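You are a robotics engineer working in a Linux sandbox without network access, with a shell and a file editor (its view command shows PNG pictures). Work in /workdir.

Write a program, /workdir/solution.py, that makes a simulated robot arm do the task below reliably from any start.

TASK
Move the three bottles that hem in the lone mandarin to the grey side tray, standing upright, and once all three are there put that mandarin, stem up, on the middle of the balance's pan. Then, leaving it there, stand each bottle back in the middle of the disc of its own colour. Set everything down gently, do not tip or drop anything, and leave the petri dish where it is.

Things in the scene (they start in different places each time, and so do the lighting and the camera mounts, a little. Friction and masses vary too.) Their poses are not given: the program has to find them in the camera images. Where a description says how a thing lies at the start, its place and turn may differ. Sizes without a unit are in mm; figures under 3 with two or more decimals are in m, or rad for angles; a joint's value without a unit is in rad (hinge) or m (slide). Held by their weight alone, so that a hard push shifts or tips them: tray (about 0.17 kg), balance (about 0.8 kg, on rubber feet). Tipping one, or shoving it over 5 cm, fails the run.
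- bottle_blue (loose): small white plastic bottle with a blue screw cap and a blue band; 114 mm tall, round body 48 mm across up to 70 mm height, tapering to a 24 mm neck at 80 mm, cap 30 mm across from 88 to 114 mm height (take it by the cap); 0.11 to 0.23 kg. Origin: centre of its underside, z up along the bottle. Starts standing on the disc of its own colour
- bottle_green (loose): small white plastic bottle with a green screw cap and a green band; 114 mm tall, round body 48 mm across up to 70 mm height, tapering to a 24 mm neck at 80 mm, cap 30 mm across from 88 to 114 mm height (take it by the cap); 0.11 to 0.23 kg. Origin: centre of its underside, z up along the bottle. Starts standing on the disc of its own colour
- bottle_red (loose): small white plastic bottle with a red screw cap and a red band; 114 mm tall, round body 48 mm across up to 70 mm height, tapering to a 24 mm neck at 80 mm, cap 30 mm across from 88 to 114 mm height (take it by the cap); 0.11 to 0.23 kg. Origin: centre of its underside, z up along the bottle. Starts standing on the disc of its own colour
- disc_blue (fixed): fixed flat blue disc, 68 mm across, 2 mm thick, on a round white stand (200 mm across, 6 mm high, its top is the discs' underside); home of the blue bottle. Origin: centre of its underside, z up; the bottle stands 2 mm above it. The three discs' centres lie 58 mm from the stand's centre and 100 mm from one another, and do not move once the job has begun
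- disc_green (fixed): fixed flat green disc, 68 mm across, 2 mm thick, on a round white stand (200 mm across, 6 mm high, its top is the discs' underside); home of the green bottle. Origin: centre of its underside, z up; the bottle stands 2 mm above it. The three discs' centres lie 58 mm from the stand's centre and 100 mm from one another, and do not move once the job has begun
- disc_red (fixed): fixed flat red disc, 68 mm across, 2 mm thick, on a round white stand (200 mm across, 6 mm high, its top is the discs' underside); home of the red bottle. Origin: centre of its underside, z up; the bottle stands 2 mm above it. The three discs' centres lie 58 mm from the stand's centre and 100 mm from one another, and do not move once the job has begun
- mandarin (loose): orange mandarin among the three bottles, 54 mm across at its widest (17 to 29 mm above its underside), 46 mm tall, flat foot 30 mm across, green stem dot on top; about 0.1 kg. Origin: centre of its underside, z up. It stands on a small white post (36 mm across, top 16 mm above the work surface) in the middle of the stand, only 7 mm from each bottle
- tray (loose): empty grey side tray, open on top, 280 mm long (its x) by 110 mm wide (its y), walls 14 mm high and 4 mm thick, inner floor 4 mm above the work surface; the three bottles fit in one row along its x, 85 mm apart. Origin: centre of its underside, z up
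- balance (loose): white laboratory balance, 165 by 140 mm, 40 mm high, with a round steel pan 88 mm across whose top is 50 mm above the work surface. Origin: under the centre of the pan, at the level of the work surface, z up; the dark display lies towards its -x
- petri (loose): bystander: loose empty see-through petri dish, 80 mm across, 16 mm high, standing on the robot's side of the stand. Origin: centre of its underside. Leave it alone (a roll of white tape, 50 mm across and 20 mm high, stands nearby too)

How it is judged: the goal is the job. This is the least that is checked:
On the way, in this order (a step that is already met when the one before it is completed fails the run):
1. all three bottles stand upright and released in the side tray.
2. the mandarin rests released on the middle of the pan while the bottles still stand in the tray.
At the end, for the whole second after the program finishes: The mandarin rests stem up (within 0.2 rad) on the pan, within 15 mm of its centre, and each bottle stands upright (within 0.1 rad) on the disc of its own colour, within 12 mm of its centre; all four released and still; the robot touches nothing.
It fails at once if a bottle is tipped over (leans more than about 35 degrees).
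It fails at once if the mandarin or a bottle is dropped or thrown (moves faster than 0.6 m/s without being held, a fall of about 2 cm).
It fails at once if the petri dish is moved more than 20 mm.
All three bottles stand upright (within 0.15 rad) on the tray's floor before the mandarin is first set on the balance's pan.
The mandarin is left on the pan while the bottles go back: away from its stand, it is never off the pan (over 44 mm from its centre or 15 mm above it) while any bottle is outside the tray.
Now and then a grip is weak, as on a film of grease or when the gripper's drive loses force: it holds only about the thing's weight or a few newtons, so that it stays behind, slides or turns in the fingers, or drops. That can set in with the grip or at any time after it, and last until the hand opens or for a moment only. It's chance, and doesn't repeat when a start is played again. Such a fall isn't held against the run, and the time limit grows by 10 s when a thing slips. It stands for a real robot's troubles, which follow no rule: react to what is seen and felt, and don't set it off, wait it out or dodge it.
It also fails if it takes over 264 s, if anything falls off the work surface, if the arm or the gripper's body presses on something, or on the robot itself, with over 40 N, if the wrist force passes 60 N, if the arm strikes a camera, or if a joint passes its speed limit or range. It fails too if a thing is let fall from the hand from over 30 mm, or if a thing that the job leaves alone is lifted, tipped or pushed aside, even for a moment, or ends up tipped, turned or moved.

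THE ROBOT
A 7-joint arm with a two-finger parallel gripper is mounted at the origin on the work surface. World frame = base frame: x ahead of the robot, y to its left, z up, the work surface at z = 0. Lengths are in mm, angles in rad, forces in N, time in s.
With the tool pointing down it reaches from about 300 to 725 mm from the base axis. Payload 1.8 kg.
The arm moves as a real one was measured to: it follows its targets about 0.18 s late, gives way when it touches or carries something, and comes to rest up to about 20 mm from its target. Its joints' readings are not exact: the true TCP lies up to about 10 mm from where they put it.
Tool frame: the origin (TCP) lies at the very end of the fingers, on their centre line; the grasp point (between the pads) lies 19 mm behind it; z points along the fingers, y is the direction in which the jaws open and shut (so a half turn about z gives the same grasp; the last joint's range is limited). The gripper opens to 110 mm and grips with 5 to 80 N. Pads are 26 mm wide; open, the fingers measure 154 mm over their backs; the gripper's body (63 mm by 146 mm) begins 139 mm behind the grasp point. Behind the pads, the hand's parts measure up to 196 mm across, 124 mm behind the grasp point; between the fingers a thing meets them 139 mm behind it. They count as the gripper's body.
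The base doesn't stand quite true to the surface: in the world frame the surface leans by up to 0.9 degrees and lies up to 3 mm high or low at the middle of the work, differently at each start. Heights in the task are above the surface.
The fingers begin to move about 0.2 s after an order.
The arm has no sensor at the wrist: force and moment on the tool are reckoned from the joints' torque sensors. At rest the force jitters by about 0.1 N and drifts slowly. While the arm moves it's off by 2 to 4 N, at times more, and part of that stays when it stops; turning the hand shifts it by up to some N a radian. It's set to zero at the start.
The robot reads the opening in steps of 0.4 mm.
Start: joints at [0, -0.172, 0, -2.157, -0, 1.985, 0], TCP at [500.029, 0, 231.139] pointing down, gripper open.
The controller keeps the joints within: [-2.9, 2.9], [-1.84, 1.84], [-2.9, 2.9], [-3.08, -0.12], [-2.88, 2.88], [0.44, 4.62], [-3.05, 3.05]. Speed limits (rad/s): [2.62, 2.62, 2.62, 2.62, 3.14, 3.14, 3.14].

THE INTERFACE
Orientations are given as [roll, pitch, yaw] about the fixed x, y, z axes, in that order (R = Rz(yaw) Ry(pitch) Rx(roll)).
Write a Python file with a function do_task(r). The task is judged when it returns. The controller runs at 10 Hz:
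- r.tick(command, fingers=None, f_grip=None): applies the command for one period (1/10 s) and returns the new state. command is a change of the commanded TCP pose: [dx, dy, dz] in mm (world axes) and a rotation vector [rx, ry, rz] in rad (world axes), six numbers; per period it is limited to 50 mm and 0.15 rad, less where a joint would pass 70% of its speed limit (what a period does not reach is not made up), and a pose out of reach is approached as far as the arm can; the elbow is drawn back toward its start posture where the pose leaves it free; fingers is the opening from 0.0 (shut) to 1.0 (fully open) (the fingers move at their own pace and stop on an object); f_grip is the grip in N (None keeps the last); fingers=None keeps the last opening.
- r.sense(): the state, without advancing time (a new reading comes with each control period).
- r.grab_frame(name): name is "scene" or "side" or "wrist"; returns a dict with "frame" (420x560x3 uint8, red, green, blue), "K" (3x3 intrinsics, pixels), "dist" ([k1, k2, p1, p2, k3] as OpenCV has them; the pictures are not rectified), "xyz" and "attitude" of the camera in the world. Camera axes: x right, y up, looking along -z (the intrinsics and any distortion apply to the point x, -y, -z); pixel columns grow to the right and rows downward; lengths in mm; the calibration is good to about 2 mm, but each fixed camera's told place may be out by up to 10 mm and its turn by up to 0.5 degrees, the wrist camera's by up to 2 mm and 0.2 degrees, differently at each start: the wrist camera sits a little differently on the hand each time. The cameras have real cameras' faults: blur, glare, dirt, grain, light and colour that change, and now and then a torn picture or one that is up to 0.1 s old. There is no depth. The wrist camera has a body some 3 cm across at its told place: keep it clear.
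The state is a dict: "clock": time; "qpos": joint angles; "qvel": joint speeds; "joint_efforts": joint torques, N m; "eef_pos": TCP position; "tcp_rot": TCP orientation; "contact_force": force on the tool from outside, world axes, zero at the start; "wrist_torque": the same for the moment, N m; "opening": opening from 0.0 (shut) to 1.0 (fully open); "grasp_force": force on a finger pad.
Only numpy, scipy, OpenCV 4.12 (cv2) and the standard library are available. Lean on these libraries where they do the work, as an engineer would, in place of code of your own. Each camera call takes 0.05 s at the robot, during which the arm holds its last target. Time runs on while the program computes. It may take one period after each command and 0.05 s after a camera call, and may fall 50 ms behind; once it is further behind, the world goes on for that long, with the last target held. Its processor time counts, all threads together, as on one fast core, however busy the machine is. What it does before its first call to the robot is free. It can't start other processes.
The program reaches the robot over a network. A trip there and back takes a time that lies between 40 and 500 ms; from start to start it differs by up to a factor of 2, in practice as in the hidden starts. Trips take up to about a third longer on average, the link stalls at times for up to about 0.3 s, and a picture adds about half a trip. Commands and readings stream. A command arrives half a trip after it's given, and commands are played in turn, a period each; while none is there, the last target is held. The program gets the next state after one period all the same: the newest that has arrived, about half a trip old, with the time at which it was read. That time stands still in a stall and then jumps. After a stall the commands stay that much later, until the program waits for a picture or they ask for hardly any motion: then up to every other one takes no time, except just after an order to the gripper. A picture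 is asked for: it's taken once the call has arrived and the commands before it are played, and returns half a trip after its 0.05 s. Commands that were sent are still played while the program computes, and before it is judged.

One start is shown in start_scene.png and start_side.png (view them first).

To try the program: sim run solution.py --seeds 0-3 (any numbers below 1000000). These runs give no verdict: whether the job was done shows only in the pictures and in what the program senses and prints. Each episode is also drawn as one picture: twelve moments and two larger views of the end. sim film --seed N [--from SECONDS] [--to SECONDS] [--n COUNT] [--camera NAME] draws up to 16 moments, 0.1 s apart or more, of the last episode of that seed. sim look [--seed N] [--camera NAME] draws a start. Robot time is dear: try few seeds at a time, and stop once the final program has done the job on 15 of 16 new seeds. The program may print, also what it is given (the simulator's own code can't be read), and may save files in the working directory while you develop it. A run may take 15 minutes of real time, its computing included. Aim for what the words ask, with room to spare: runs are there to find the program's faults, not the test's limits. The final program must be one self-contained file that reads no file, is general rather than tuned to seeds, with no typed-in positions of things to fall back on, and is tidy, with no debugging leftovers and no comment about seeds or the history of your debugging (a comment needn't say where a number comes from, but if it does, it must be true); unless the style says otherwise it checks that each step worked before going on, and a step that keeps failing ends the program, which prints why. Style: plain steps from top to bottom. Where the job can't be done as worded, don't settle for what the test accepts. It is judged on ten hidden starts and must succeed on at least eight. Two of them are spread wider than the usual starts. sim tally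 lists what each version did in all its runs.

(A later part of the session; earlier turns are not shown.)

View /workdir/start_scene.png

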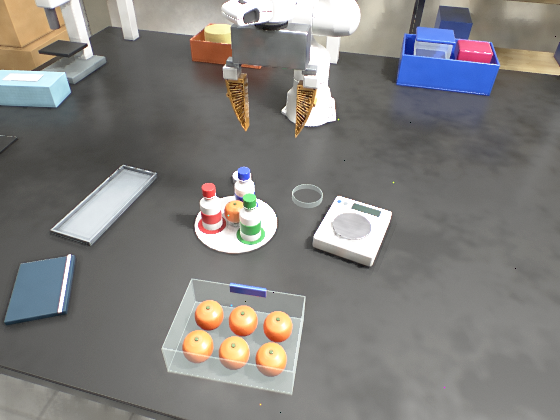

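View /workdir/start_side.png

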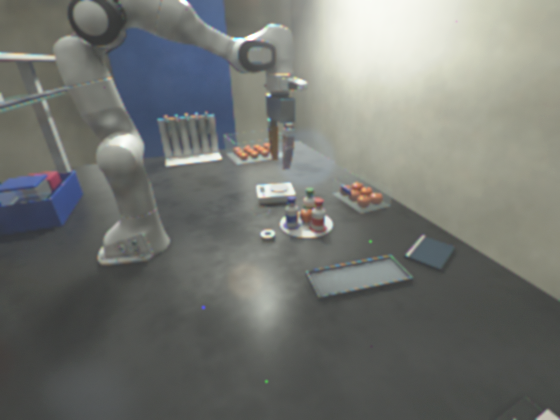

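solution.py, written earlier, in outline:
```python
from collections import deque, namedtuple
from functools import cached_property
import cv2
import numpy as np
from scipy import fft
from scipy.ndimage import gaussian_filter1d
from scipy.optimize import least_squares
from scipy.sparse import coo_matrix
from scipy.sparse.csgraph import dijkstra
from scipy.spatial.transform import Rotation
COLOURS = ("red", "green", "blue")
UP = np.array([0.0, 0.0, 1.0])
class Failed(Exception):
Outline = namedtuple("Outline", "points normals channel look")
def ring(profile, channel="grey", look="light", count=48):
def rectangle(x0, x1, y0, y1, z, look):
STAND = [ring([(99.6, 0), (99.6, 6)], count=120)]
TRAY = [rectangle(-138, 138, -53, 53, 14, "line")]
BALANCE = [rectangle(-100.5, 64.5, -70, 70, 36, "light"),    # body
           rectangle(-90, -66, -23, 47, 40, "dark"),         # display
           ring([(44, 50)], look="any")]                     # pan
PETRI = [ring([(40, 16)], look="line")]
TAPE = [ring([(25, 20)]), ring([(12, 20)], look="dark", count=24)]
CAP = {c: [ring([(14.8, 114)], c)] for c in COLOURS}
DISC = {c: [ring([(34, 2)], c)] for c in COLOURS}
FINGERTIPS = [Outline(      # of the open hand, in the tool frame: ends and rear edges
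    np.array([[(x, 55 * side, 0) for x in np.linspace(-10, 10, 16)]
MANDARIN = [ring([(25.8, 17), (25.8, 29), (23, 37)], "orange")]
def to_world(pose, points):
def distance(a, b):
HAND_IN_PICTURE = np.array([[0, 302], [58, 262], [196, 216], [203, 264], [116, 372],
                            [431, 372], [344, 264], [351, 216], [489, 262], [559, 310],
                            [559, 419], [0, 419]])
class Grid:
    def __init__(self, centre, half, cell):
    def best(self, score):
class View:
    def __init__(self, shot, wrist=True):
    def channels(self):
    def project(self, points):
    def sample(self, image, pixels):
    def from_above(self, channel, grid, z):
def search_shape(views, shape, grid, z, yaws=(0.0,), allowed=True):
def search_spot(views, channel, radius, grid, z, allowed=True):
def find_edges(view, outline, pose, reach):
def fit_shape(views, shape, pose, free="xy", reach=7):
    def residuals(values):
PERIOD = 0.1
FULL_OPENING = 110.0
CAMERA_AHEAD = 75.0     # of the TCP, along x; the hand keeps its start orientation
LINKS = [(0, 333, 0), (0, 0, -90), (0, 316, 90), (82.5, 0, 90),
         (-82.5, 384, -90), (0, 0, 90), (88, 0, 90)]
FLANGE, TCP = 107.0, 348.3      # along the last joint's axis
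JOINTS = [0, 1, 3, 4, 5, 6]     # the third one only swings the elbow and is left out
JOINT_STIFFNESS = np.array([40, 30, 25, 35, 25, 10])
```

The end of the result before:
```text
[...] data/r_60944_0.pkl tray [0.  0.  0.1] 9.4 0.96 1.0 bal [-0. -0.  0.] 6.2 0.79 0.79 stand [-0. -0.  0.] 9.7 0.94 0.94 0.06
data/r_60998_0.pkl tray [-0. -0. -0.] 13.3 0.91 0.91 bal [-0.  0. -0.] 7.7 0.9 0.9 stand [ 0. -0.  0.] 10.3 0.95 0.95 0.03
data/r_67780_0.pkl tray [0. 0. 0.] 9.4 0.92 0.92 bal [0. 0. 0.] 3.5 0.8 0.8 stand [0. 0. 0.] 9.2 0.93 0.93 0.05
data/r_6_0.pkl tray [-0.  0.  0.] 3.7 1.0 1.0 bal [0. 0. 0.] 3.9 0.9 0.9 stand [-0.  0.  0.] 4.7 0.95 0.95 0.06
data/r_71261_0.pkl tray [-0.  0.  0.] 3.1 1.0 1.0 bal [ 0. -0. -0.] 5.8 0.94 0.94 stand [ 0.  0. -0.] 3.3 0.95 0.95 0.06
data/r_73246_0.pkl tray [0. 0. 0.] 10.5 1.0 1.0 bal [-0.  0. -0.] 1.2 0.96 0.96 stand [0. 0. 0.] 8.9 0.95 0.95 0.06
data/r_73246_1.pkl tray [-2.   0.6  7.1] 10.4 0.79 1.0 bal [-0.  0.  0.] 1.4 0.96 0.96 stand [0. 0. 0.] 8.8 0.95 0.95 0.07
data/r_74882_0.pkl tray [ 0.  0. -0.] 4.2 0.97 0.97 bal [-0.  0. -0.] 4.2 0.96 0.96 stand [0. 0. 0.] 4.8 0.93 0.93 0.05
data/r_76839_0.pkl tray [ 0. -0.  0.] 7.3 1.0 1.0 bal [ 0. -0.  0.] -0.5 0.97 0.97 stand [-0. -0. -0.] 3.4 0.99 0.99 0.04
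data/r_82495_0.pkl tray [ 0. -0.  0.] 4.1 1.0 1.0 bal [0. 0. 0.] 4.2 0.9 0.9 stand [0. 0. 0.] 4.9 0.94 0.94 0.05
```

```bash
cd /workdir; cat solution.py wrap.py > dev.py; sim run dev.py --seeds 19,30,31 > o2.txt 2>&1; cat o2.txt; cat > t5.py <<'E'
import pickle,sys,cv2,numpy as np
from solution import *
np.set_printoptions(precision=1,suppress=True,linewidth=220)
rows=[]
for name in sys.argv[1:]:
    log,fr,ev=pickle.load(open(f'data/{name}.pkl','rb'))
    me=[e[4][:3]-e[3][:3] for e in ev if e[0]=='fit' and e[2]=='tips'][-1];print(name,'mount',me)
    fits=[e for e in ev if e[0]=='fit'];row=[];V=lambda k:View(dict(fr[k],xyz=fr[k]['xyz']-me))
    def crop(v,p,h):
        ce=v.project(p).astype(int);row.append(cv2.resize(v.rgb[ce[1]-h:ce[1]+h,ce[0]-h:ce[0]+h,::-1].astype('u1'),(280,280)))
    for c in COLOURS:
        caps=[e for e in fits if e[2]=='cap_'+c and 'see' in fr[e[1]]['who']];d=[e for e in fits if e[2]=='disc_'+c][0][4];out=[]
        for e in (caps[0],caps[-1]):
            v=V(e[1]);p,m=fit_shape([v],DISC[c],d,reach=4);out+=[e[4][:2]-p[:2],round(m,2)];crop(v,d[:3]+[0,0,45],55)
        print(' ',c,'cap-disc at start, end',*out)
    b=[e for e in fits if e[2]=='bal'][-2][4];e=[e for e in ev if e[0]=='spot' and e[2]=='stem'][-1];v=V(e[1]);p,m=fit_shape([v],BALANCE,b);crop(v,p[:3]+[0,0,60],70)
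    print('  stem-pan',e[3][0]-p[:2],round(m,2),'pan close-far',p[:2]-b[:2])
    # clearances of the carried thing (measured path) 
    sv=[e for e in ev if e[0]=='survey'][0][2];P=np.array([l[4]['eef_pos'] for l in log if l[0]=='carry/move']);st=[e for e in fits if e[2]=='stand'][-2][4]
    t0=fr[[e for e in fits if e[2]=='mand'][0][1]]['i'];B=np.array([l[4]['eef_pos'] for l in log[:t0] if l[0]=='carry/move'])
    print('  gap to mandarin',round(distance(B,st).min()-51,1),'box mandarins',round(min(distance(P,c).min() for c,r in sv['tall_things'])),'tape/petri',[round(distance(P,c).min()-r-24) for c,r in sv['low_things']])
    rows.append(np.hstack(row))
cv2.imwrite('m0.png',np.vstack(rows))
E
R=$(grep -o 'r_[0-9]*_[0-9]*$' o2.txt); python3 sm.py $R; python3 t5.py $R
```

View /workdir/m0.png

```text
seed 19: ran (164.23 s, 0.78 s of it while the program computed)
  peaks (forces smoothed over 0.04 s; joint_speed as a share of its limit): {'wrist_N': 5.17, 'joint_speed': 0.25}
  printed:
     39.4 s  red bottle: set down 3.0 mm from its mark
     59.5 s  green bottle: set down 2.0 mm from its mark
     80.5 s  blue bottle: set down 1.2 mm from its mark
    102.7 s  mandarin: set down 3.1 mm from its mark
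    123.2 s  blue bottle: set down 2.3 mm from its mark
    141.9 s  green bottle: set down 2.3 mm from its mark
    160.1 s  red bottle: set down 2.8 mm from its mark
    The job is done.
    rec r_82495_1
seed 30: ran (195.73 s, 0.65 s of it while the program computed)
  peaks (forces smoothed over 0.04 s; joint_speed as a share of its limit): {'wrist_N': 6.83, 'joint_speed': 0.28}
  printed:
     46.5 s  green bottle: set down 2.0 mm from its mark
     70.5 s  blue bottle: set down 1.6 mm from its mark
     96.6 s  red bottle: set down 3.1 mm from its mark
    120.5 s  mandarin: set down 2.3 mm from its mark
    144.9 s  red bottle: set down 4.9 mm from its mark
    168.4 s  blue bottle: set down 3.8 mm from its mark
    191.2 s  green bottle: set down 5.4 mm from its mark
    The job is done.
    rec r_53922_0
seed 31: ran (193.43 s, 0.7 s of it while the program computed)
  peaks (forces smoothed over 0.04 s; joint_speed as a share of its limit): {'wrist_N': 12.07, 'joint_speed': 0.28}
  printed:
     41.2 s  blue bottle: set down 1.9 mm from its mark
     53.4 s  red bottle: no firm grip
     71.3 s  red bottle: set down 3.2 mm from its mark
     91.9 s  green bottle: set down 3.0 mm from its mark
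    108.3 s  mandarin: it slipped while being lifted
    126.0 s  mandarin: set down 2.4 mm from its mark
    147.4 s  green bottle: set down 0.8 mm from its mark
    168.9 s  red bottle: set down 0.7 mm from its mark
    189.1 s  blue bottle: set down 1.6 mm from its mark
    The job is done.
    rec r_56208_0
seed 19 drawn, picture: /workdir/pics/film_19_19.png
seed 30 drawn, picture: /workdir/pics/film_19_30.png
seed 31 drawn, picture: /workdir/pics/film_19_31.png
3 run
== r_82495_1 trip 0.62
{'tip': [1.0], 'bal': [0.9, 0.9, 0.9, 0.9, 0.92, 0.92, 0.92, 0.92], 'tra': [0.96, 0.96, 0.96, 0.96, 0.98, 0.98, 0.98, 0.98], 'sta': [0.94, 0.94, 0.94, 0.94, 0.94, 0.94, 0.94, 0.94], 'cap': [1.0, 1.0, 1.0, 1.0, 1.0, 1.0, 1.0, 1.0, 1.0, 1.0, 1.0, 1.0, 1.0, 1.0, 1.0, 1.0, 1.0, 1.0, 1.0], 'dis': [0.56, 0.65, 0.5], 'man': [1.0, 1.0, 0.94]}
spots [63, 65, 59, 61, 66, 63, 59, 66, 66, 64, 64, 43, 65, 44, 68, 42, 65, 65, 62, 58, 66, 61]
seat [[-0.1, 0.8], [-0.6, 0.0], [-0.7, 0.1], [-0.5, -0.1], [-0.1, 0.8], [-0.2, -0.0], [-0.2, -0.1]]
29 grasp [ 613.2 -138.9   97.6] e [0.1 0.2 0.4] [-0.2  1.4] open 27.0 30 | set [ 682.5 -278.4   94.3] e [ 2.1 -0.8 -0. ] [-1.9 -3.2] dz-min goal 8.8 dur 3.6 Ffree -1.7 Fend 1.9 sank 0.0 gf 30 op 27.0
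47 grasp [655.7 -45.6  97.6] e [ 0.  -0.1  0.3] [-2.1  1.5] open 27.0 30 | set [ 546.3 -271.5   91.2] e [ 1.3 -0.2 -0. ] [-0.4 -4.9] dz-min goal 5.7 dur 4.1 Ffree -2.0 Fend 0.9 sank 0.0 gf 30 op 27.0
69 grasp [556.9 -54.7  97.6] e [-0.2  1.3 -0.3] [4. 1.] open 27.0 30 | set [ 614.1 -274.9   92.9] e [ 1.1  0.4 -0. ] [ 3.  -4.8] dz-min goal 8.0 dur 3.9 Ffree -2.1 Fend 2.2 sank 0.0 gf 30 op 27.0
92 grasp [609.3 -79.   29.6] e [-0.6 -0.9  0.1] [-5.5  4.7] open 50.8 20 | set [464.8 277.6  65.3] e [ 2.6  0.4 -0. ] [-0.5 -3.9] dz-min goal 7.9 dur 2.4 Ffree -1.8 Fend 1.3 sank 0.1 gf 20 op 50.8
112 grasp [ 615.2 -275.3   93.1] e [0.  0.4 0. ] [3.2 0.8] open 27.0 30 | set [556.9 -54.7  97.6] e [ 1.2 -0.1  0. ] [-0.7 -4.4] dz-min goal 7.9 dur 3.8 Ffree -2.0 Fend 1.0 sank 0.0 gf 30 op 27.0
131 grasp [ 548.3 -272.3   93.1] e [0.4 0.5 0.4] [ 4.9 -0.7] open 26.3 24 | set [656.  -45.6  99.9] e [ 0.8 -0.8 -0.4] [-3.1 -3.6] dz-min goal 9.5 dur 3.5 Ffree -1.6 Fend 1.9 sank 1.4 gf 24 op 26.3
149 grasp [ 684.7 -280.3   93.1] e [0.8 1.5 0.5] [ 7.6 -1.7] open 25.9 30 | set [ 614.1 -138.9   97.3] e [ 1.1 -0.5 -0. ] [-1.  -4.8] dz-min goal 7.2 dur 3.6 Ffree -2.0 Fend 1.9 sank 0.0 gf 30 op 25.9
== r_53922_0 trip 0.82
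{'tip': [1.0], 'bal': [0.93, 0.93, 0.93, 0.93, 0.93, 0.93, 0.93, 0.93], 'tra': [0.9, 0.9, 0.9, 0.9, 0.9, 0.9, 0.9, 0.9], 'sta': [0.92, 0.92, 0.92, 0.92, 0.92, 0.92, 0.92, 0.92], 'cap': [0.96, 1.0, 1.0, 1.0, 1.0, 1.0, 1.0, 1.0, 1.0, 0.94, 1.0, 1.0, 1.0, 1.0, 0.94, 0.94, 1.0, 1.0, 1.0], 'dis': [0.67, 0.5, 0.65], 'man': [1.0, 0.96, 0.94]}
spots [65, 65, 65, 65, 67, 64, 64, 66, 66, 67, 67, 39, 67, 39, 68, 29, 67, 66, 65, 64, 67, 61]
seat [[0.3, -0.7], [0.2, 0.1], [-0.7, -0.1], [0.2, 0.0], [-0.1, -0.0], [-0.3, -0.1], [-0.1, 0.2]]
32 grasp [689.4  61.   97. ] e [ 0.5 -1.1 -0.3] [-7. -2.] open 27.0 30 | set [ 383.9 -289.    91. ] e [-0.1 -1.6 -0. ] [-7.7  1.4] dz-min goal 5.4 dur 4.0 Ffree -1.8 Fend 2.1 sank 0.0 gf 30 op 27.0
57 grasp [599.8 105.2  97. ] e [ 0.3 -0.6  0.3] [-7. -3.] open 27.0 30 | set [ 467.2 -304.7   94.8] e [ 1.   0.2 -0. ] [ 1.2 -3.6] dz-min goal 8.7 dur 3.8 Ffree -0.9 Fend 2.6 sank 0.0 gf 30 op 27.0
82 grasp [679.3 164.7  97. ] e [-0.8 -0.1 -0.6] [-1.4  2.5] open 27.0 30 | set [ 549.7 -320.4   94.5] e [ 1.8  1.1 -0. ] [ 7. -7.] dz-min goal 9.3 dur 3.5 Ffree -1.1 Fend 2.9 sank 0.1 gf 30 op 27.0
110 grasp [656.3 110.4  29. ] e [0.2 0.2 0.6] [-0.   1.3] open 50.8 20 | set [510.5 262.9  74.6] e [ 0.6 -0.6 -0. ] [ 1.  -5.9] dz-min goal 13.6 dur 1.9 Ffree -1.2 Fend 5.7 sank 0.0 gf 10 op 48.7
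130 grasp [ 552.3 -317.8   93.8] e [-0.   0.3  0.1] [4.4 0.2] open 25.9 30 | set [680.1 164.1  96.5] e [ 1.  -2.3 -0. ] [-10.3  -4.6] dz-min goal 7.4 dur 3.8 Ffree -1.5 Fend 1.9 sank 0.0 gf 30 op 25.9
155 grasp [ 468.7 -303.7   93.8] e [1.4 0.3 0.3] [ 5.9 -1.4] open 25.9 30 | set [601.2 105.2  96.9] e [-0.7 -1.6  0. ] [-5.6 -3.3] dz-min goal 7.7 dur 3.6 Ffree -1.2 Fend 3.0 sank 0.0 gf 30 op 25.9
178 grasp [ 384.  -291.    93.8] e [-0.6  0.5  0.9] [-0.   0.8] open 25.9 30 | set [688.8  61.  100.8] e [-0.7 -3.7 -0. ] [-14.9  -2.8] dz-min goal 10.5 dur 3.1 Ffree -1.7 Fend 1.0 sank 0.2 gf 30 op 25.9
== r_56208_0 trip 0.78
{'tip': [0.75], 'bal': [0.95, 0.95, 0.95, 0.95, 0.96, 0.96, 0.96, 0.96], 'tra': [0.87, 0.87, 0.87, 0.87, 0.87, 0.87, 0.87, 0.87], 'sta': [0.93, 0.93, 0.93, 0.93, 0.93, 0.93, 0.93, 0.93], 'cap': [0.81, 1.0, 1.0, 1.0, 1.0, 1.0, 1.0, 1.0, 1.0, 1.0, 1.0, 1.0, 1.0, 1.0, 1.0, 1.0, 0.88, 1.0, 1.0, 1.0], 'dis': [0.65, 0.56, 0.69], 'man': [0.9, 0.9, 0.85, 1.0]}
spots [62, 65, 63, 60, 63, 63, 63, 64, 65, 66, 65, 66, 39, 66, 39, 66, 39, 67, 40, 62, 66, 66, 64, 63, 58]
seat [[0.1, -0.7], [-0.1, 0.0], [0.5, -0.1], [9.1, -29.1], [-0.1, 0.4], [-0.7, 0.8], [-0.7, 0.0], [0.4, -0.7]]
29 grasp [645.8  50.9 101. ] e [-0.6  0.4  0.7] [0.8 2.5] open 27.0 30 | set [530.3 238.3  96.5] e [ 0.7  0.1 -0. ] [ 0.3 -3.6] dz-min goal 7.0 dur 3.9 Ffree -1.4 Fend 2.5 sank 0.0 gf 30 op 27.0
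52 grasp [559.9  -0.4 101. ] e [-0.3  0.3 -0.2] [0.1 1.4] open 28.7 4 | NO SET
59 grasp [560.   -0.8 101. ] e [-0.5  0.7 -0.3] [1.5 2.5] open 25.9 30 | set [678.4 243.7 100.6] e [ 0.8 -1.6 -0. ] [-6.1 -4.1] dz-min goal 12.1 dur 3.5 Ffree -1.5 Fend 3.3 sank 0.0 gf 30 op 25.9
79 grasp [645.  -52.4 101. ] e [-0.7  1.3 -0.5] [8.1 2.7] open 25.9 30 | set [604.1 241.   97.6] e [ 0.9 -0.4 -0. ] [-2.2 -3.5] dz-min goal 9.3 dur 3.5 Ffree -1.9 Fend 2.3 sank 0.0 gf 30 op 25.9
104 grasp [617.7  -0.2  33. ] e [ 0.3 -0.1 -0.3] [ 2.9 -0.2] open 50.8 11 | NO SET
115 grasp [618.2  -0.7  33. ] e [-0.4  0.  -0.2] [-1.1  2. ] open 49.8 20 | set [ 467.3 -282.5   63.2] e [ 0.2 -1.1 -0. ] [-2.6  1.1] dz-min goal 9.0 dur 2.5 Ffree -1.2 Fend 1.9 sank 0.2 gf 20 op 49.8
135 grasp [605.2 238.   96.8] e [-0.1  0.4  0.2] [-3.5  0.9] open 25.9 30 | set [644.9 -52.4 100.3] e [ 0.3  0.6 -0. ] [ 2.9 -3.8] dz-min goal 7.1 dur 3.5 Ffree -1.8 Fend 1.8 sank 0.1 gf 30 op 25.9
157 grasp [678.5 240.4  96.8] e [0.4 0.1 0.1] [-3.1 -2.6] open 25.9 30 | set [560.3  -0.4  97.1] e [ 0.4  0.  -0. ] [ 0.7 -3.2] dz-min goal 4.0 dur 4.1 Ffree -1.7 Fend 0.2 sank 0.0 gf 30 op 25.9
178 grasp [531.9 236.7  96.8] e [1.9 0.4 0.5] [-3.7 -2.7] open 25.9 30 | set [649.3  50.2 102.7] e [ 0.3  0.6 -0. ] [ 4.  -1.3] dz-min goal 9.2 dur 3.5 Ffree -1.1 Fend 2.6 sank 0.1 gf 30 op 25.9
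r_82495_1 mount [-0.2  1.3  0. ]
  red cap-disc at start, end [-2.4  0.5] 0.56 [-1.4 -1.8] 0.69
  green cap-disc at start, end [-3.3  2. ] 0.65 [-3.1 -0.1] 0.65
  blue cap-disc at start, end [-2.1  0.7] 0.52 [-1.4 -1. ] 0.71
  stem-pan [ 3.4 -2.7] 0.83 pan close-far [-0.4  2. ]
  gap to mandarin 9.9 box mandarins 142 tape/petri [29, 48]
r_53922_0 mount [-0.9  0.2  0. ]
  red cap-disc at start, end [-4.   2.5] 0.62 [-2.2 -2.4] 0.69
  green cap-disc at start, end [-2.2  0. ] 0.67 [-2.4 -4.4] 0.67
  blue cap-disc at start, end [-1.1  1.2] 0.5 [-0.6 -2.1] 0.67
  stem-pan [ 2.8 -1.8] 0.78 pan close-far [-0.5  1.5]
  gap to mandarin 12.9 box mandarins 150 tape/petri [75, 27]
r_56208_0 mount [ 1.2 -1.5  0. ]
  red cap-disc at start, end [-2.5 -0.4] 0.54 [-2.  -0.7] 0.73
  green cap-disc at start, end [-2.3  1.4] 0.69 [-2.8  1.9] 0.71
  blue cap-disc at start, end [-5.2  2.3] 0.65 [-4.5  2.7] 0.62
  stem-pan [-1.5 -5.4] 0.82 pan close-far [0.7 3.2]
  gap to mandarin 6.3 box mandarins 135 tape/petri [40, 90]
```

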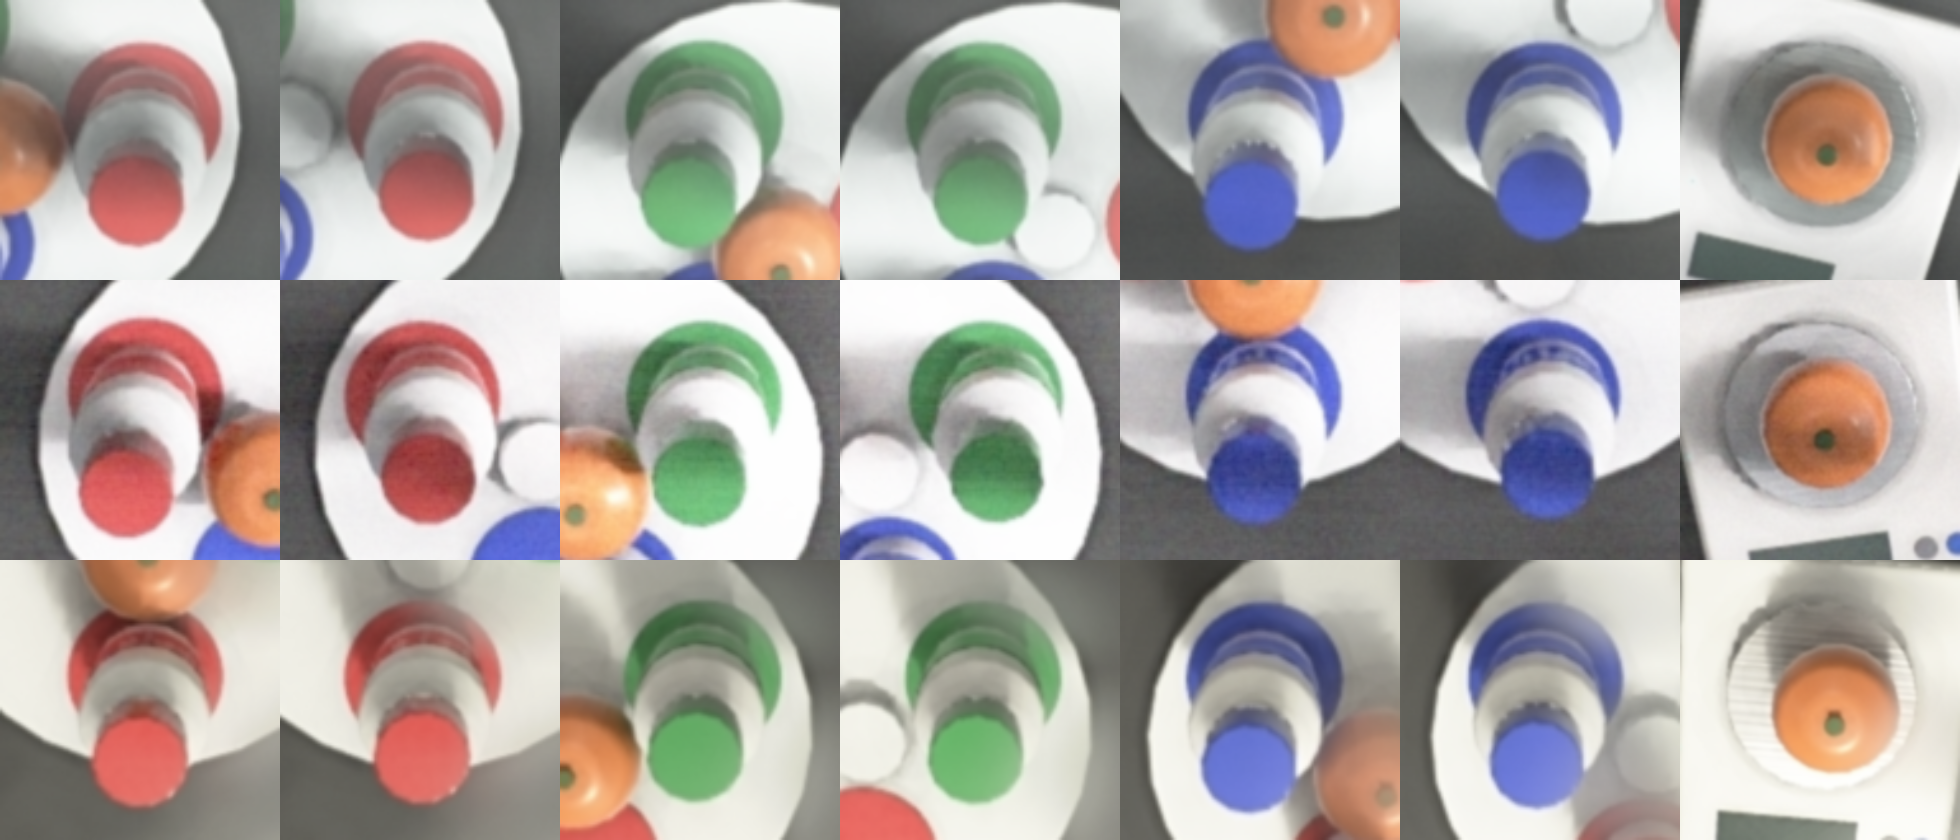

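```bash
cd /workdir; python3 - <<'E'
import pickle,numpy as np
from solution import *
np.set_printoptions(precision=1,suppress=True,linewidth=220)
log,fr,ev=pickle.load(open('/workdir/data/r_53922_0.pkl','rb'))
for l in log[::2]:
    s=l[4]
    if 183<s['clock']<189: print(round(s['clock'],1),l[0],s['eef_pos']-l[1],'off',l[2][:3]-l[1],l[2][3:]*1000,'tilt',(Rotation.from_euler('xyz',s['tcp_rot'])*Rotation.from_euler('x',np.pi)).as_rotvec()*1000,s['qpos'][[0,2,4]]*1000)
im=np.full((800,1800,3),255,'u1')
for k,n in enumerate(('r_82495_1','r_53922_0','r_56208_0')):
    log,fr,ev=pickle.load(open(f'/workdir/data/{n}.pkl','rb'));sv=[e for e in ev if e[0]=='survey'][0][2]
    px=lambda p:(int(k*600+(p[0]-330)),int(400-p[1]))
    st=[e for e in ev if e[0]=='fit' and e[2]=='mand'][0][4]
    for c,r in sv['tall_things']+sv['low_things']+[(st,27),(st,100)]: cv2.circle(im,px(c),r,(150,150,150))
    t0=fr[[e for e in ev if e[0]=='fit' and e[2]=='mand'][0][1]]['i']
    for i,l in enumerate(log):
        if l[0] in('carry/move','lift/move','set_down/wait','set_down/move'): cv2.circle(im,px(l[4]['eef_pos']),1,(0,0,255) if i<t0 else (255,150,0),-1);cv2.circle(im,px(l[1]),0,(0,0,0),-1)
    print(n,[(round(l[4]['clock'],1),round(float(distance(l[4]['eef_pos'],st))-51,1),round(float(distance(l[1],st))-51,1)) for l in log[:t0] if l[0]=='carry/move' and distance(l[4]['eef_pos'],st)<63])
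cv2.imwrite('m0.png',im)
E
python3 an.py r_53922_0 109 118 | awk 'NR%2==0' | cut -c1-190;  python3 an.py r_56208_0 103 108 | awk 'NR%2==0' | cut -c1-190
```

View /workdir/m0.png

```text
183.0 carry/move [-45.5 -76.3   1.5] off [ 1.5 -0.2  6.5] [ 5.  13.3  0.2] tilt [ 7.  -3.  16.1] [-406.5  133.7    0.7]
183.2 carry/move [-45.9 -84.5   1.3] off [ 1.5 -0.2  6.6] [ 4.6 13.3  0.2] tilt [10.  -3.4 15.3] [-385.5  138.9    0.7]
183.4 carry/move [-43.4 -74.8   0.4] off [ 1.5 -0.1  6.6] [ 3.9 13.4  0.3] tilt [15.4 -3.  14.2] [-340.6  148.9    0.7]
183.6 carry/move [-52.9 -76.7   0.4] off [ 1.4 -0.1  6.6] [ 3.4 13.4  0.4] tilt [17.2 -2.8 14.1] [-317.3  153.1    0.1]
183.8 carry/move [-57.4 -67.8   0.7] off [ 1.4 -0.   6.7] [ 2.8 13.4  0.4] tilt [17.4 -2.5 14.2] [-274.7  158.8   -5.1]
184.0 carry/move [-62.4 -62.2   0.8] off [ 1.4 -0.   6.7] [ 2.4 13.4  0.4] tilt [17.2 -1.9 14.5] [-236.1  161.7  -11.1]
184.2 carry/move [-65.7 -60.4   1.4] off [1.4 0.  6.8] [ 1.7 13.3  0.3] tilt [16.5 -1.6 15.2] [-201.7  161.9  -18.4]
184.4 carry/move [-65.7 -59.5   1.6] off [1.3 0.  6.8] [ 1.2 13.1  0.3] tilt [16.9 -1.4 15.7] [-170.6  161.9  -26. ]
184.6 carry/move [-56.5 -49.    1.4] off [1.3 0.  6.9] [ 0.6 12.8  0.2] tilt [18.1 -0.2 16.4] [-137.8  161.9  -34. ]
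184.7 set_down/wait [-49.8 -41.6   1.4] off [ 1.2 -0.   7. ] [ 0.2 12.5  0.2] tilt [18.8  0.3 16.8] [-123.9  161.9  -37.1]
185.0 set_down/wait [-26.3 -16.5   1.6] off [ 1.1 -0.   7.1] [-0.1 12.1  0.2] tilt [20.6  2.2 17.7] [-77.4 157.2 -45.4]
185.2 set_down/move [-14.2  -4.6   6.6] off [ 4.5 -1.7  3.2] [ -4.9 -22.4  -0.5] tilt [21.   2.9 18.1] [-51.6 150.3 -47.9]
185.4 set_down/move [-2.9  3.7 11.6] off [ 9.5 -1.8  4.8] [ -7.7 -22.3  -0.5] tilt [20.4  3.3 18.9] [-28.1 139.1 -48.5]
185.6 set_down/move [ 0.1  2.2 18.1] off [ 5.4 -2.6  3.4] [-11.3 -23.1  -0.4] tilt [16.   3.1 17.3] [-18.5 127.5 -48.5]
185.8 set_down/move [ 0.6  0.5 24.8] off [ 4.9 -2.3  3.4] [-12.  -23.4  -0.3] tilt [11.4  2.2 16.1] [-10.9 117.5 -48.5]
186.0 set_down/move [ 1.6 -0.5 27.1] off [ 4.4 -2.1  3.5] [-12.3 -23.1  -0.2] tilt [ 7.2 -0.4 15.7] [ -2.3 107.2 -48.5]
186.2 set_down/move [ 3.1 -1.  22.7] off [-1.3 -2.7  8.5] [-14.1 -24.2   0. ] tilt [ 3.8 -1.4 15.7] [  5.8  98.  -48.5]
186.4 set_down/move [ 2.1 -1.5 14.5] off [-1.8 -2.5  8.6] [-14.3 -23.6   0.1] tilt [-0.1 -1.8 16.5] [ 14.6  87.9 -48.5]
186.6 set_down/move [ 1.3 -1.7  9.8] off [-1.9 -2.2  8.7] [-13.4 -23.4   0.2] tilt [-2.8 -2.  17.3] [ 20.7  81.3 -48.5]
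186.8 set_down/move [ 0.3 -2.   7.1] off [ 0.2 -1.6  6.6] [-11.9 -22.5   0.2] tilt [-5.6 -1.3 17.9] [ 26.5  74.9 -48.5]
187.0 set_down/move [-0.1 -2.2  7.4] off [ 3.5 -0.8  3.5] [ -9.7 -21.7   0.2] tilt [-7.9 -1.4 18.6] [ 31.2  70.  -48.5]
187.2 set_down/move [-0.6 -2.5  7.8] off [ 4.3 -0.4  3.7] [ -8.  -21.4   0.2] tilt [-10.2  -1.4  19. ] [ 35.7  65.2 -48.5]
187.4 set_down/move [-0.9 -2.9  8.5] off [9.  0.5 5. ] [ -5.8 -21.    0.1] tilt [-11.9  -1.5  19.1] [ 38.8  61.6 -48.5]
187.6 set_down/move [-1.2 -3.4  9. ] off [10.9  1.2  5.5] [ -3.6 -20.6   0.1] tilt [-13.8  -1.6  19.1] [ 42.2  57.5 -48.5]
187.8 set_down/move [-0.8 -3.7 10.5] off [11.1  1.8  5.5] [ -1.3 -20.3   0.1] tilt [-14.8  -2.8  18.7] [ 44.8  54.3 -48.1]
188.0 let_go/wait [-0.7 -3.7 -0. ] off [-0.8  0.5  5. ] [-4.1 -1.5 -0. ] tilt [-14.5  -2.8  17.4] [ 47.2  51.2 -45.9]
188.2 let_go/wait [-0.6 -3.7 -0.1] off [-0.8  0.5  5. ] [-4.  -1.5 -0. ] tilt [-13.3  -2.8  15.3] [ 48.8  48.6 -43.2]
188.4 let_go/wait [ 0.3 -3.4 -0.2] off [-0.8  0.5  5. ] [-4.  -1.5 -0. ] tilt [-11.6  -3.5  13.3] [ 50.3  46.3 -40. ]
188.6 let_go/wait [ 0.6 -3.2 -0.2] off [-0.8  0.5  5. ] [-4.  -1.5 -0. ] tilt [-10.4  -3.8  11.7] [ 51.9  44.2 -37.6]
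188.8 let_go/move [ 0.5 -2.1 -1.5] off [-4.7  0.   9.3] [-5.9 14.2 -0.3] tilt [-9.2 -3.6 11.4] [ 54.4  42.3 -35.1]
r_82495_1 []
r_53922_0 []
r_56208_0 [(81.7, 11.7, 15.3), (81.8, 11.7, 19.1), (81.9, 11.7, 26.4), (82.0, 11.7, 33.4), (82.1, 11.7, 37.0), (82.2, 11.8, 38.1), (82.3, 11.9, 37.6)]
854 109.2 grasp/wait [656.3 110.4  29. ] e [0.2 0.2 0.6] z 29.6 tilt [0.1 1.3] off [7.8 3.5 2. ] F [-2.4  1.6 -0. ] 50.8 20.0
856 110.2 lift/move [656.3 110.4  33.9] e [ 0.2  0.2 -4.4] z 29.6 tilt [0.  1.3] off [-3.8  1.2 11.1] F [-2.1  1.6  0.1] 50.8 20.0
858 110.5 lift/move [656.3 110.4  40.6] e [  0.2   0.2 -11. ] z 29.6 tilt [0.  1.3] off [-3.8  1.2 11.1] F [-2.2  1.6 -0.1] 50.8 20.0
860 110.7 lift/move [656.3 110.4  47.2] e [  0.2   0.2 -17.7] z 29.6 tilt [0.  1.3] off [-3.8  1.2 11.1] F [-2.3  1.4 -0.1] 50.8 20.0
862 110.9 lift/move [656.3 110.4  53.9] e [  0.4   0.1 -23.9] z 30.0 tilt [-0.5  1.4] off [-3.8  1.2 11.1] F [-1.7  1.6 -1.3] 50.8 20.0
864 111.0 lift/seat/look [656.3 110.4  55.6] e [  0.7  -0.  -22.1] z 33.5 tilt [-1.2  2.2] off [-3.8  1.2 11.1] F [-1.5  0.5 -2.3] 50.8 20.0
866 111.3 lift/seat/look [656.3 110.4  55.6] e [  1.2  -0.  -13.6] z 42.0 tilt [-1.5  1.7] off [-3.9  1.2 11.1] F [-0.6  1.6 -1.4] 50.8 20.0
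868 112.3 carry/move [655.8 111.2  55.6] e [ 1.6 -0.9  0.3] z 55.8 tilt [-1.8  0.8] off [-7.4  0.7  9.2] F [-0.9  0.  -2.1] 50.8 20.0
870 112.5 carry/move [649.  120.4  55.6] e [  8.4 -10.2   0.3] z 55.8 tilt [-1.8  0.8] off [-2.   1.2  8.1] F [-0.8 -0.2 -2. ] 50.8 20.0
872 112.7 carry/move [634.2 136.6  55.6] e [ 23.2 -26.4   0.3] z 55.8 tilt [-1.8  0.8] off [-1.9  0.7  8.1] F [-0.6 -0.1 -2. ] 50.8 20.0
874 112.9 carry/move [619.2 151.7  62.8] e [ 38.2 -41.3  -7. ] z 55.8 tilt [-1.8  0.8] off [-1.9  0.3  8.1] F [-0.7 -0.3 -2.1] 50.8 10.2
876 113.1 carry/move [605.3 165.6  74.6] e [ 49.7 -51.5 -19.6] z 54.9 tilt [-1.4  0.1] off [-11.   -1.6   9.7] F [ 0.9  0.1 -2.2] 48.7 20.0
878 113.3 carry/move [590.1 180.7  81.1] e [ 55.9 -53.7 -27.3] z 53.8 tilt [-1.  -0.6] off [-1.8 -0.1  8.1] F [-0.1  0.5 -1.1] 48.7 20.0
880 113.5 carry/move [573.9 196.9  81.1] e [ 59.5 -55.2 -26.2] z 54.9 tilt [-1.9  0.5] off [-1.8 -0.3  8.1] F [ 0.2  0.8 -2.1] 48.7 20.0
882 113.7 carry/move [557.7 213.1  81.1] e [ 61.7 -56.9 -17. ] z 64.1 tilt [-2.8 -1.3] off [-1.7 -0.4  8. ] F [ 0.3  1.1 -1.6] 48.7 20.0
884 113.9 carry/move [541.5 229.3  81.1] e [ 66.6 -60.8  -5.3] z 75.8 tilt [-2.2 -6. ] off [-1.6 -0.4  7.9] F [-0.4 -0.8  0.5] 48.7 20.0
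886 114.1 carry/move [525.4 245.6  81.1] e [ 69.3 -64.1   1.2] z 82.3 tilt [-1.6 -5.9] off [-1.4 -0.5  7.8] F [ 0.3  0.8 -1.3] 48.7 20.0
888 114.3 carry/move [513.3 259.1  81.1] e [ 60.3 -59.    1.2] z 82.3 tilt [-2.   0.7] off [-1.3 -0.6  7.7] F [-0.3  0.5 -1. ] 48.7 20.0
890 114.5 carry/move [510.5 262.9  81.1] e [ 46.4 -46.2  -0.2] z 80.9 tilt [-1.2  2.2] off [-1.2 -0.6  7.6] F [ 0.6  0.6 -0.9] 48.7 20.0
892 114.7 set_down/wait [510.5 262.9  81.1] e [ 29.3 -29.1  -0.4] z 80.7 tilt [-0.4  2.6] off [-1.  -0.7  7.6] F [-1.7  0.8 -1.8] 48.7 20.0
894 114.9 set_down/move [510.5 262.9  79.5] e [ 11.8 -11.7   1.7] z 81.1 tilt [0.2 2.5] off [3.2 0.6 2. ] F [-1.   0.5 -1.3] 48.7 20.0
896 115.1 set_down/move [510.5 262.9  73. ] e [ 1.5 -1.3  8.7] z 81.6 tilt [0.2 1.9] off [2.6 1.7 1.3] F [-0.1  0.2 -1.2] 48.7 20.0
898 115.3 set_down/move [510.5 262.9  68.1] e [-0.7  0.3 13.8] z 81.9 tilt [0.3 1. ] off [2.7 1.8 1.3] F [ 0.1  0.1 -2. ] 48.7 20.0
900 115.5 set_down/move [510.5 262.9  66.7] e [-0.5  0.2 15. ] z 81.7 tilt [0.7 0.2] off [3.1 1.7 1.3] F [-0.4  0.8 -1.8] 48.7 20.0
902 115.7 set_down/move [510.5 262.9  64.8] e [ 0.1 -0.8 14.4] z 79.2 tilt [ 1.8 -2.4] off [3.5 1.7 1.4] F [-0.4  1.1 -1.2] 48.7 20.0
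904 115.9 set_down/move [510.5 262.9  62.9] e [ 0.5 -0.7 11.8] z 74.7 tilt [ 3.  -4.6] off [9.  5.  3.2] F [-2.   0.3  4.7] 48.7 20.0
906 116.1 set_down/move [510.5 262.9  61. ] e [ 0.6 -0.6 13.7] z 74.7 tilt [ 2.5 -5.1] off [4.9 3.2 3.9] F [-1.7  0.4  4.8] 48.7 20.0
908 116.3 set_down/wait [510.5 262.9  61. ] e [ 0.7 -0.6 13.6] z 74.7 tilt [ 1.7 -5.6] off [4.9 3.2 3.9] F [-1.9  0.6  5.2] 48.7 20.0
910 116.5 let_go [510.5 262.9  74.6] e [ 0.6 -0.6 -0. ] z 74.6 tilt [ 1.  -5.9] off [-0.9 -0.1  4.6] F [-2.3  0.6  5.7] 48.7 20.0
912 116.7 let_go/wait [510.5 262.9  74.6] e [ 0.9 -0.5 -0. ] z 74.6 tilt [ 0.4 -6.4] off [-0.9 -0.1  4.6] F [-2.5  0.4  6.3] 48.7 20.0
914 116.9 let_go/wait [510.5 262.9  74.6] e [ 1.1 -0.4 -0. ] z 74.6 tilt [ 0.  -6.8] off [-0.9 -0.   4.6] F [-2.5  0.2  6.5] 48.7 20.0
916 117.1 let_go/wait [510.5 262.9  74.6] e [ 1.2 -0.4  0. ] z 74.7 tilt [-0.5 -7.2] off [-0.9 -0.   4.6] F [-2.4  0.3  5.4] 48.7 20.0
918 117.3 let_go/wait [510.5 262.9  74.6] e [ 1.5 -0.5  0.2] z 74.9 tilt [-0.8 -7.9] off [-0.9 -0.   4.6] F [-1.2  0.7 -0.1] 77.4 0.0
920 117.5 let_go/move [510.5 262.9  80.4] e [ 1.8 -1.  -5.5] z 74.8 tilt [-1.4 -8.1] off [-4.1 -1.8  9.4] F [-1.5  0.7 -0.3] 83.7 0.0
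922 117.7 let_go/move [510.5 262.9  97.1] e [  1.8  -1.1 -22.3] z 74.8 tilt [-1.9 -8.4] off [-4.1 -1.8  9.4] F [-1.1  1.  -0.4] 84.1 0.0
924 117.9 let_go/move [510.5 262.9 115.1] e [  1.8  -1.2 -40.3] z 74.8 tilt [-2.3 -8.5] off [-4.1 -1.8  9.4] F [-0.8  1.  -0.5] 84.1 0.0
816 103.1 grasp/wait [617.7  -0.2  33. ] e [ 0.3 -0.1 -0.3] z 32.7 tilt [ 2.4 -0.2] off [-1.9 -1.4  6.3] F [ 0.9 -0.8 -0.2] 50.1 20.3
818 103.3 grasp/wait [617.7  -0.2  33. ] e [ 0.3 -0.1 -0.3] z 32.7 tilt [ 2.6 -0.2] off [-1.9 -1.4  6.3] F [ 1.3 -0.8 -0.4] 50.8 11.9
820 103.5 grasp/wait [617.7  -0.2  33. ] e [ 0.3 -0.1 -0.3] z 32.7 tilt [ 2.7 -0.2] off [-1.9 -1.4  6.3] F [ 1.1 -0.6 -0.2] 50.8 11.3
822 104.5 lift/move [617.7  -0.2  37.8] e [ 0.3 -0.1 -5.1] z 32.7 tilt [ 2.9 -0.2] off [-4.  -1.2 10.9] F [ 0.9 -1.  -0.3] 50.8 11.3
824 104.7 lift/move [617.7  -0.2  44.3] e [  0.3  -0.1 -11.5] z 32.7 tilt [ 2.9 -0.2] off [-3.3 -1.2 11. ] F [ 1.1 -0.8 -0.1] 50.8 11.3
826 104.9 lift/move [617.7  -0.2  50.7] e [  0.4  -0.  -17.8] z 32.9 tilt [ 3.  -0.4] off [-3.3 -1.2 11. ] F [ 0.8 -1.  -1.4] 50.8 11.3
828 105.1 lift/move [617.7  -0.2  57.1] e [ -0.3   0.4 -21.6] z 35.6 tilt [3.6 2. ] off [-3.3 -1.2 11.1] F [-0.8 -0.1 -2. ] 50.8 11.3
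830 105.2 lift/seat/look [617.7  -0.2  58.7] e [  0.3   0.6 -18.3] z 40.4 tilt [4.  2.3] off [-3.3 -1.2 11.1] F [-0.1 -0.5 -1.9] 50.8 11.3
832 105.5 lift/seat/look [617.7  -0.2  58.7] e [ 0.8  0.6 -9.5] z 49.2 tilt [4.3 1.6] off [-3.4 -1.2 11.1] F [-0.7 -0.3 -1.6] 49.1 11.3
834 106.5 let_go [617.7  -0.2  58.7] e [ 2.6  0.4 10. ] z 68.8 tilt [ 4.5 -2.7] off [-4.3 -1.3  9.4] F [ 0.3 -0.2  1.1] 0.4 0.8
836 106.7 let_go/wait [617.7  -0.2  58.7] e [ 2.6  0.4 10. ] z 68.8 tilt [ 4.5 -2.6] off [-4.3 -1.3  9.4] F [ 0.4 -0.1  1.8] 0.4 0.8
838 106.8 let_go/wait [617.7  -0.2  58.7] e [ 2.6  0.4 10. ] z 68.8 tilt [ 4.5 -2.6] off [-4.3 -1.3  9.4] F [0.1 0.  1.5] 0.4 0.8
840 107.0 let_go/wait [617.7  -0.2  58.7] e [ 2.5  0.5 10. ] z 68.8 tilt [ 4.5 -2.6] off [-4.3 -1.3  9.4] F [-0.4 -0.2  0.5] 14.7 0.3
842 107.2 let_go/wait [617.7  -0.2  58.7] e [1.7 0.6 8.9] z 67.6 tilt [ 4.7 -0.5] off [-4.3 -1.3  9.4] F [-0.7 -0.4 -0.2] 79.5 0.0
844 107.5 let_go/move [617.7  -0.2  64.5] e [1.4 0.5 2.5] z 67.0 tilt [4.8 0.6] off [-4.3 -1.3  9.4] F [-0.8 -0.5 -0.3] 84.1 0.0
846 107.6 let_go/move [617.7  -0.2  81.2] e [  1.4   0.6 -14.2] z 67.0 tilt [4.9 0.6] off [-4.3 -1.3  9.4] F [-0.8 -0.3 -0.3] 84.1 0.0
848 107.8 let_go/move [617.7  -0.2  99.2] e [  1.4   0.6 -32.2] z 67.0 tilt [5.  0.6] off [-4.3 -1.3  9.4] F [-0.8 -0.4 -0.4] 84.1 0.0
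```

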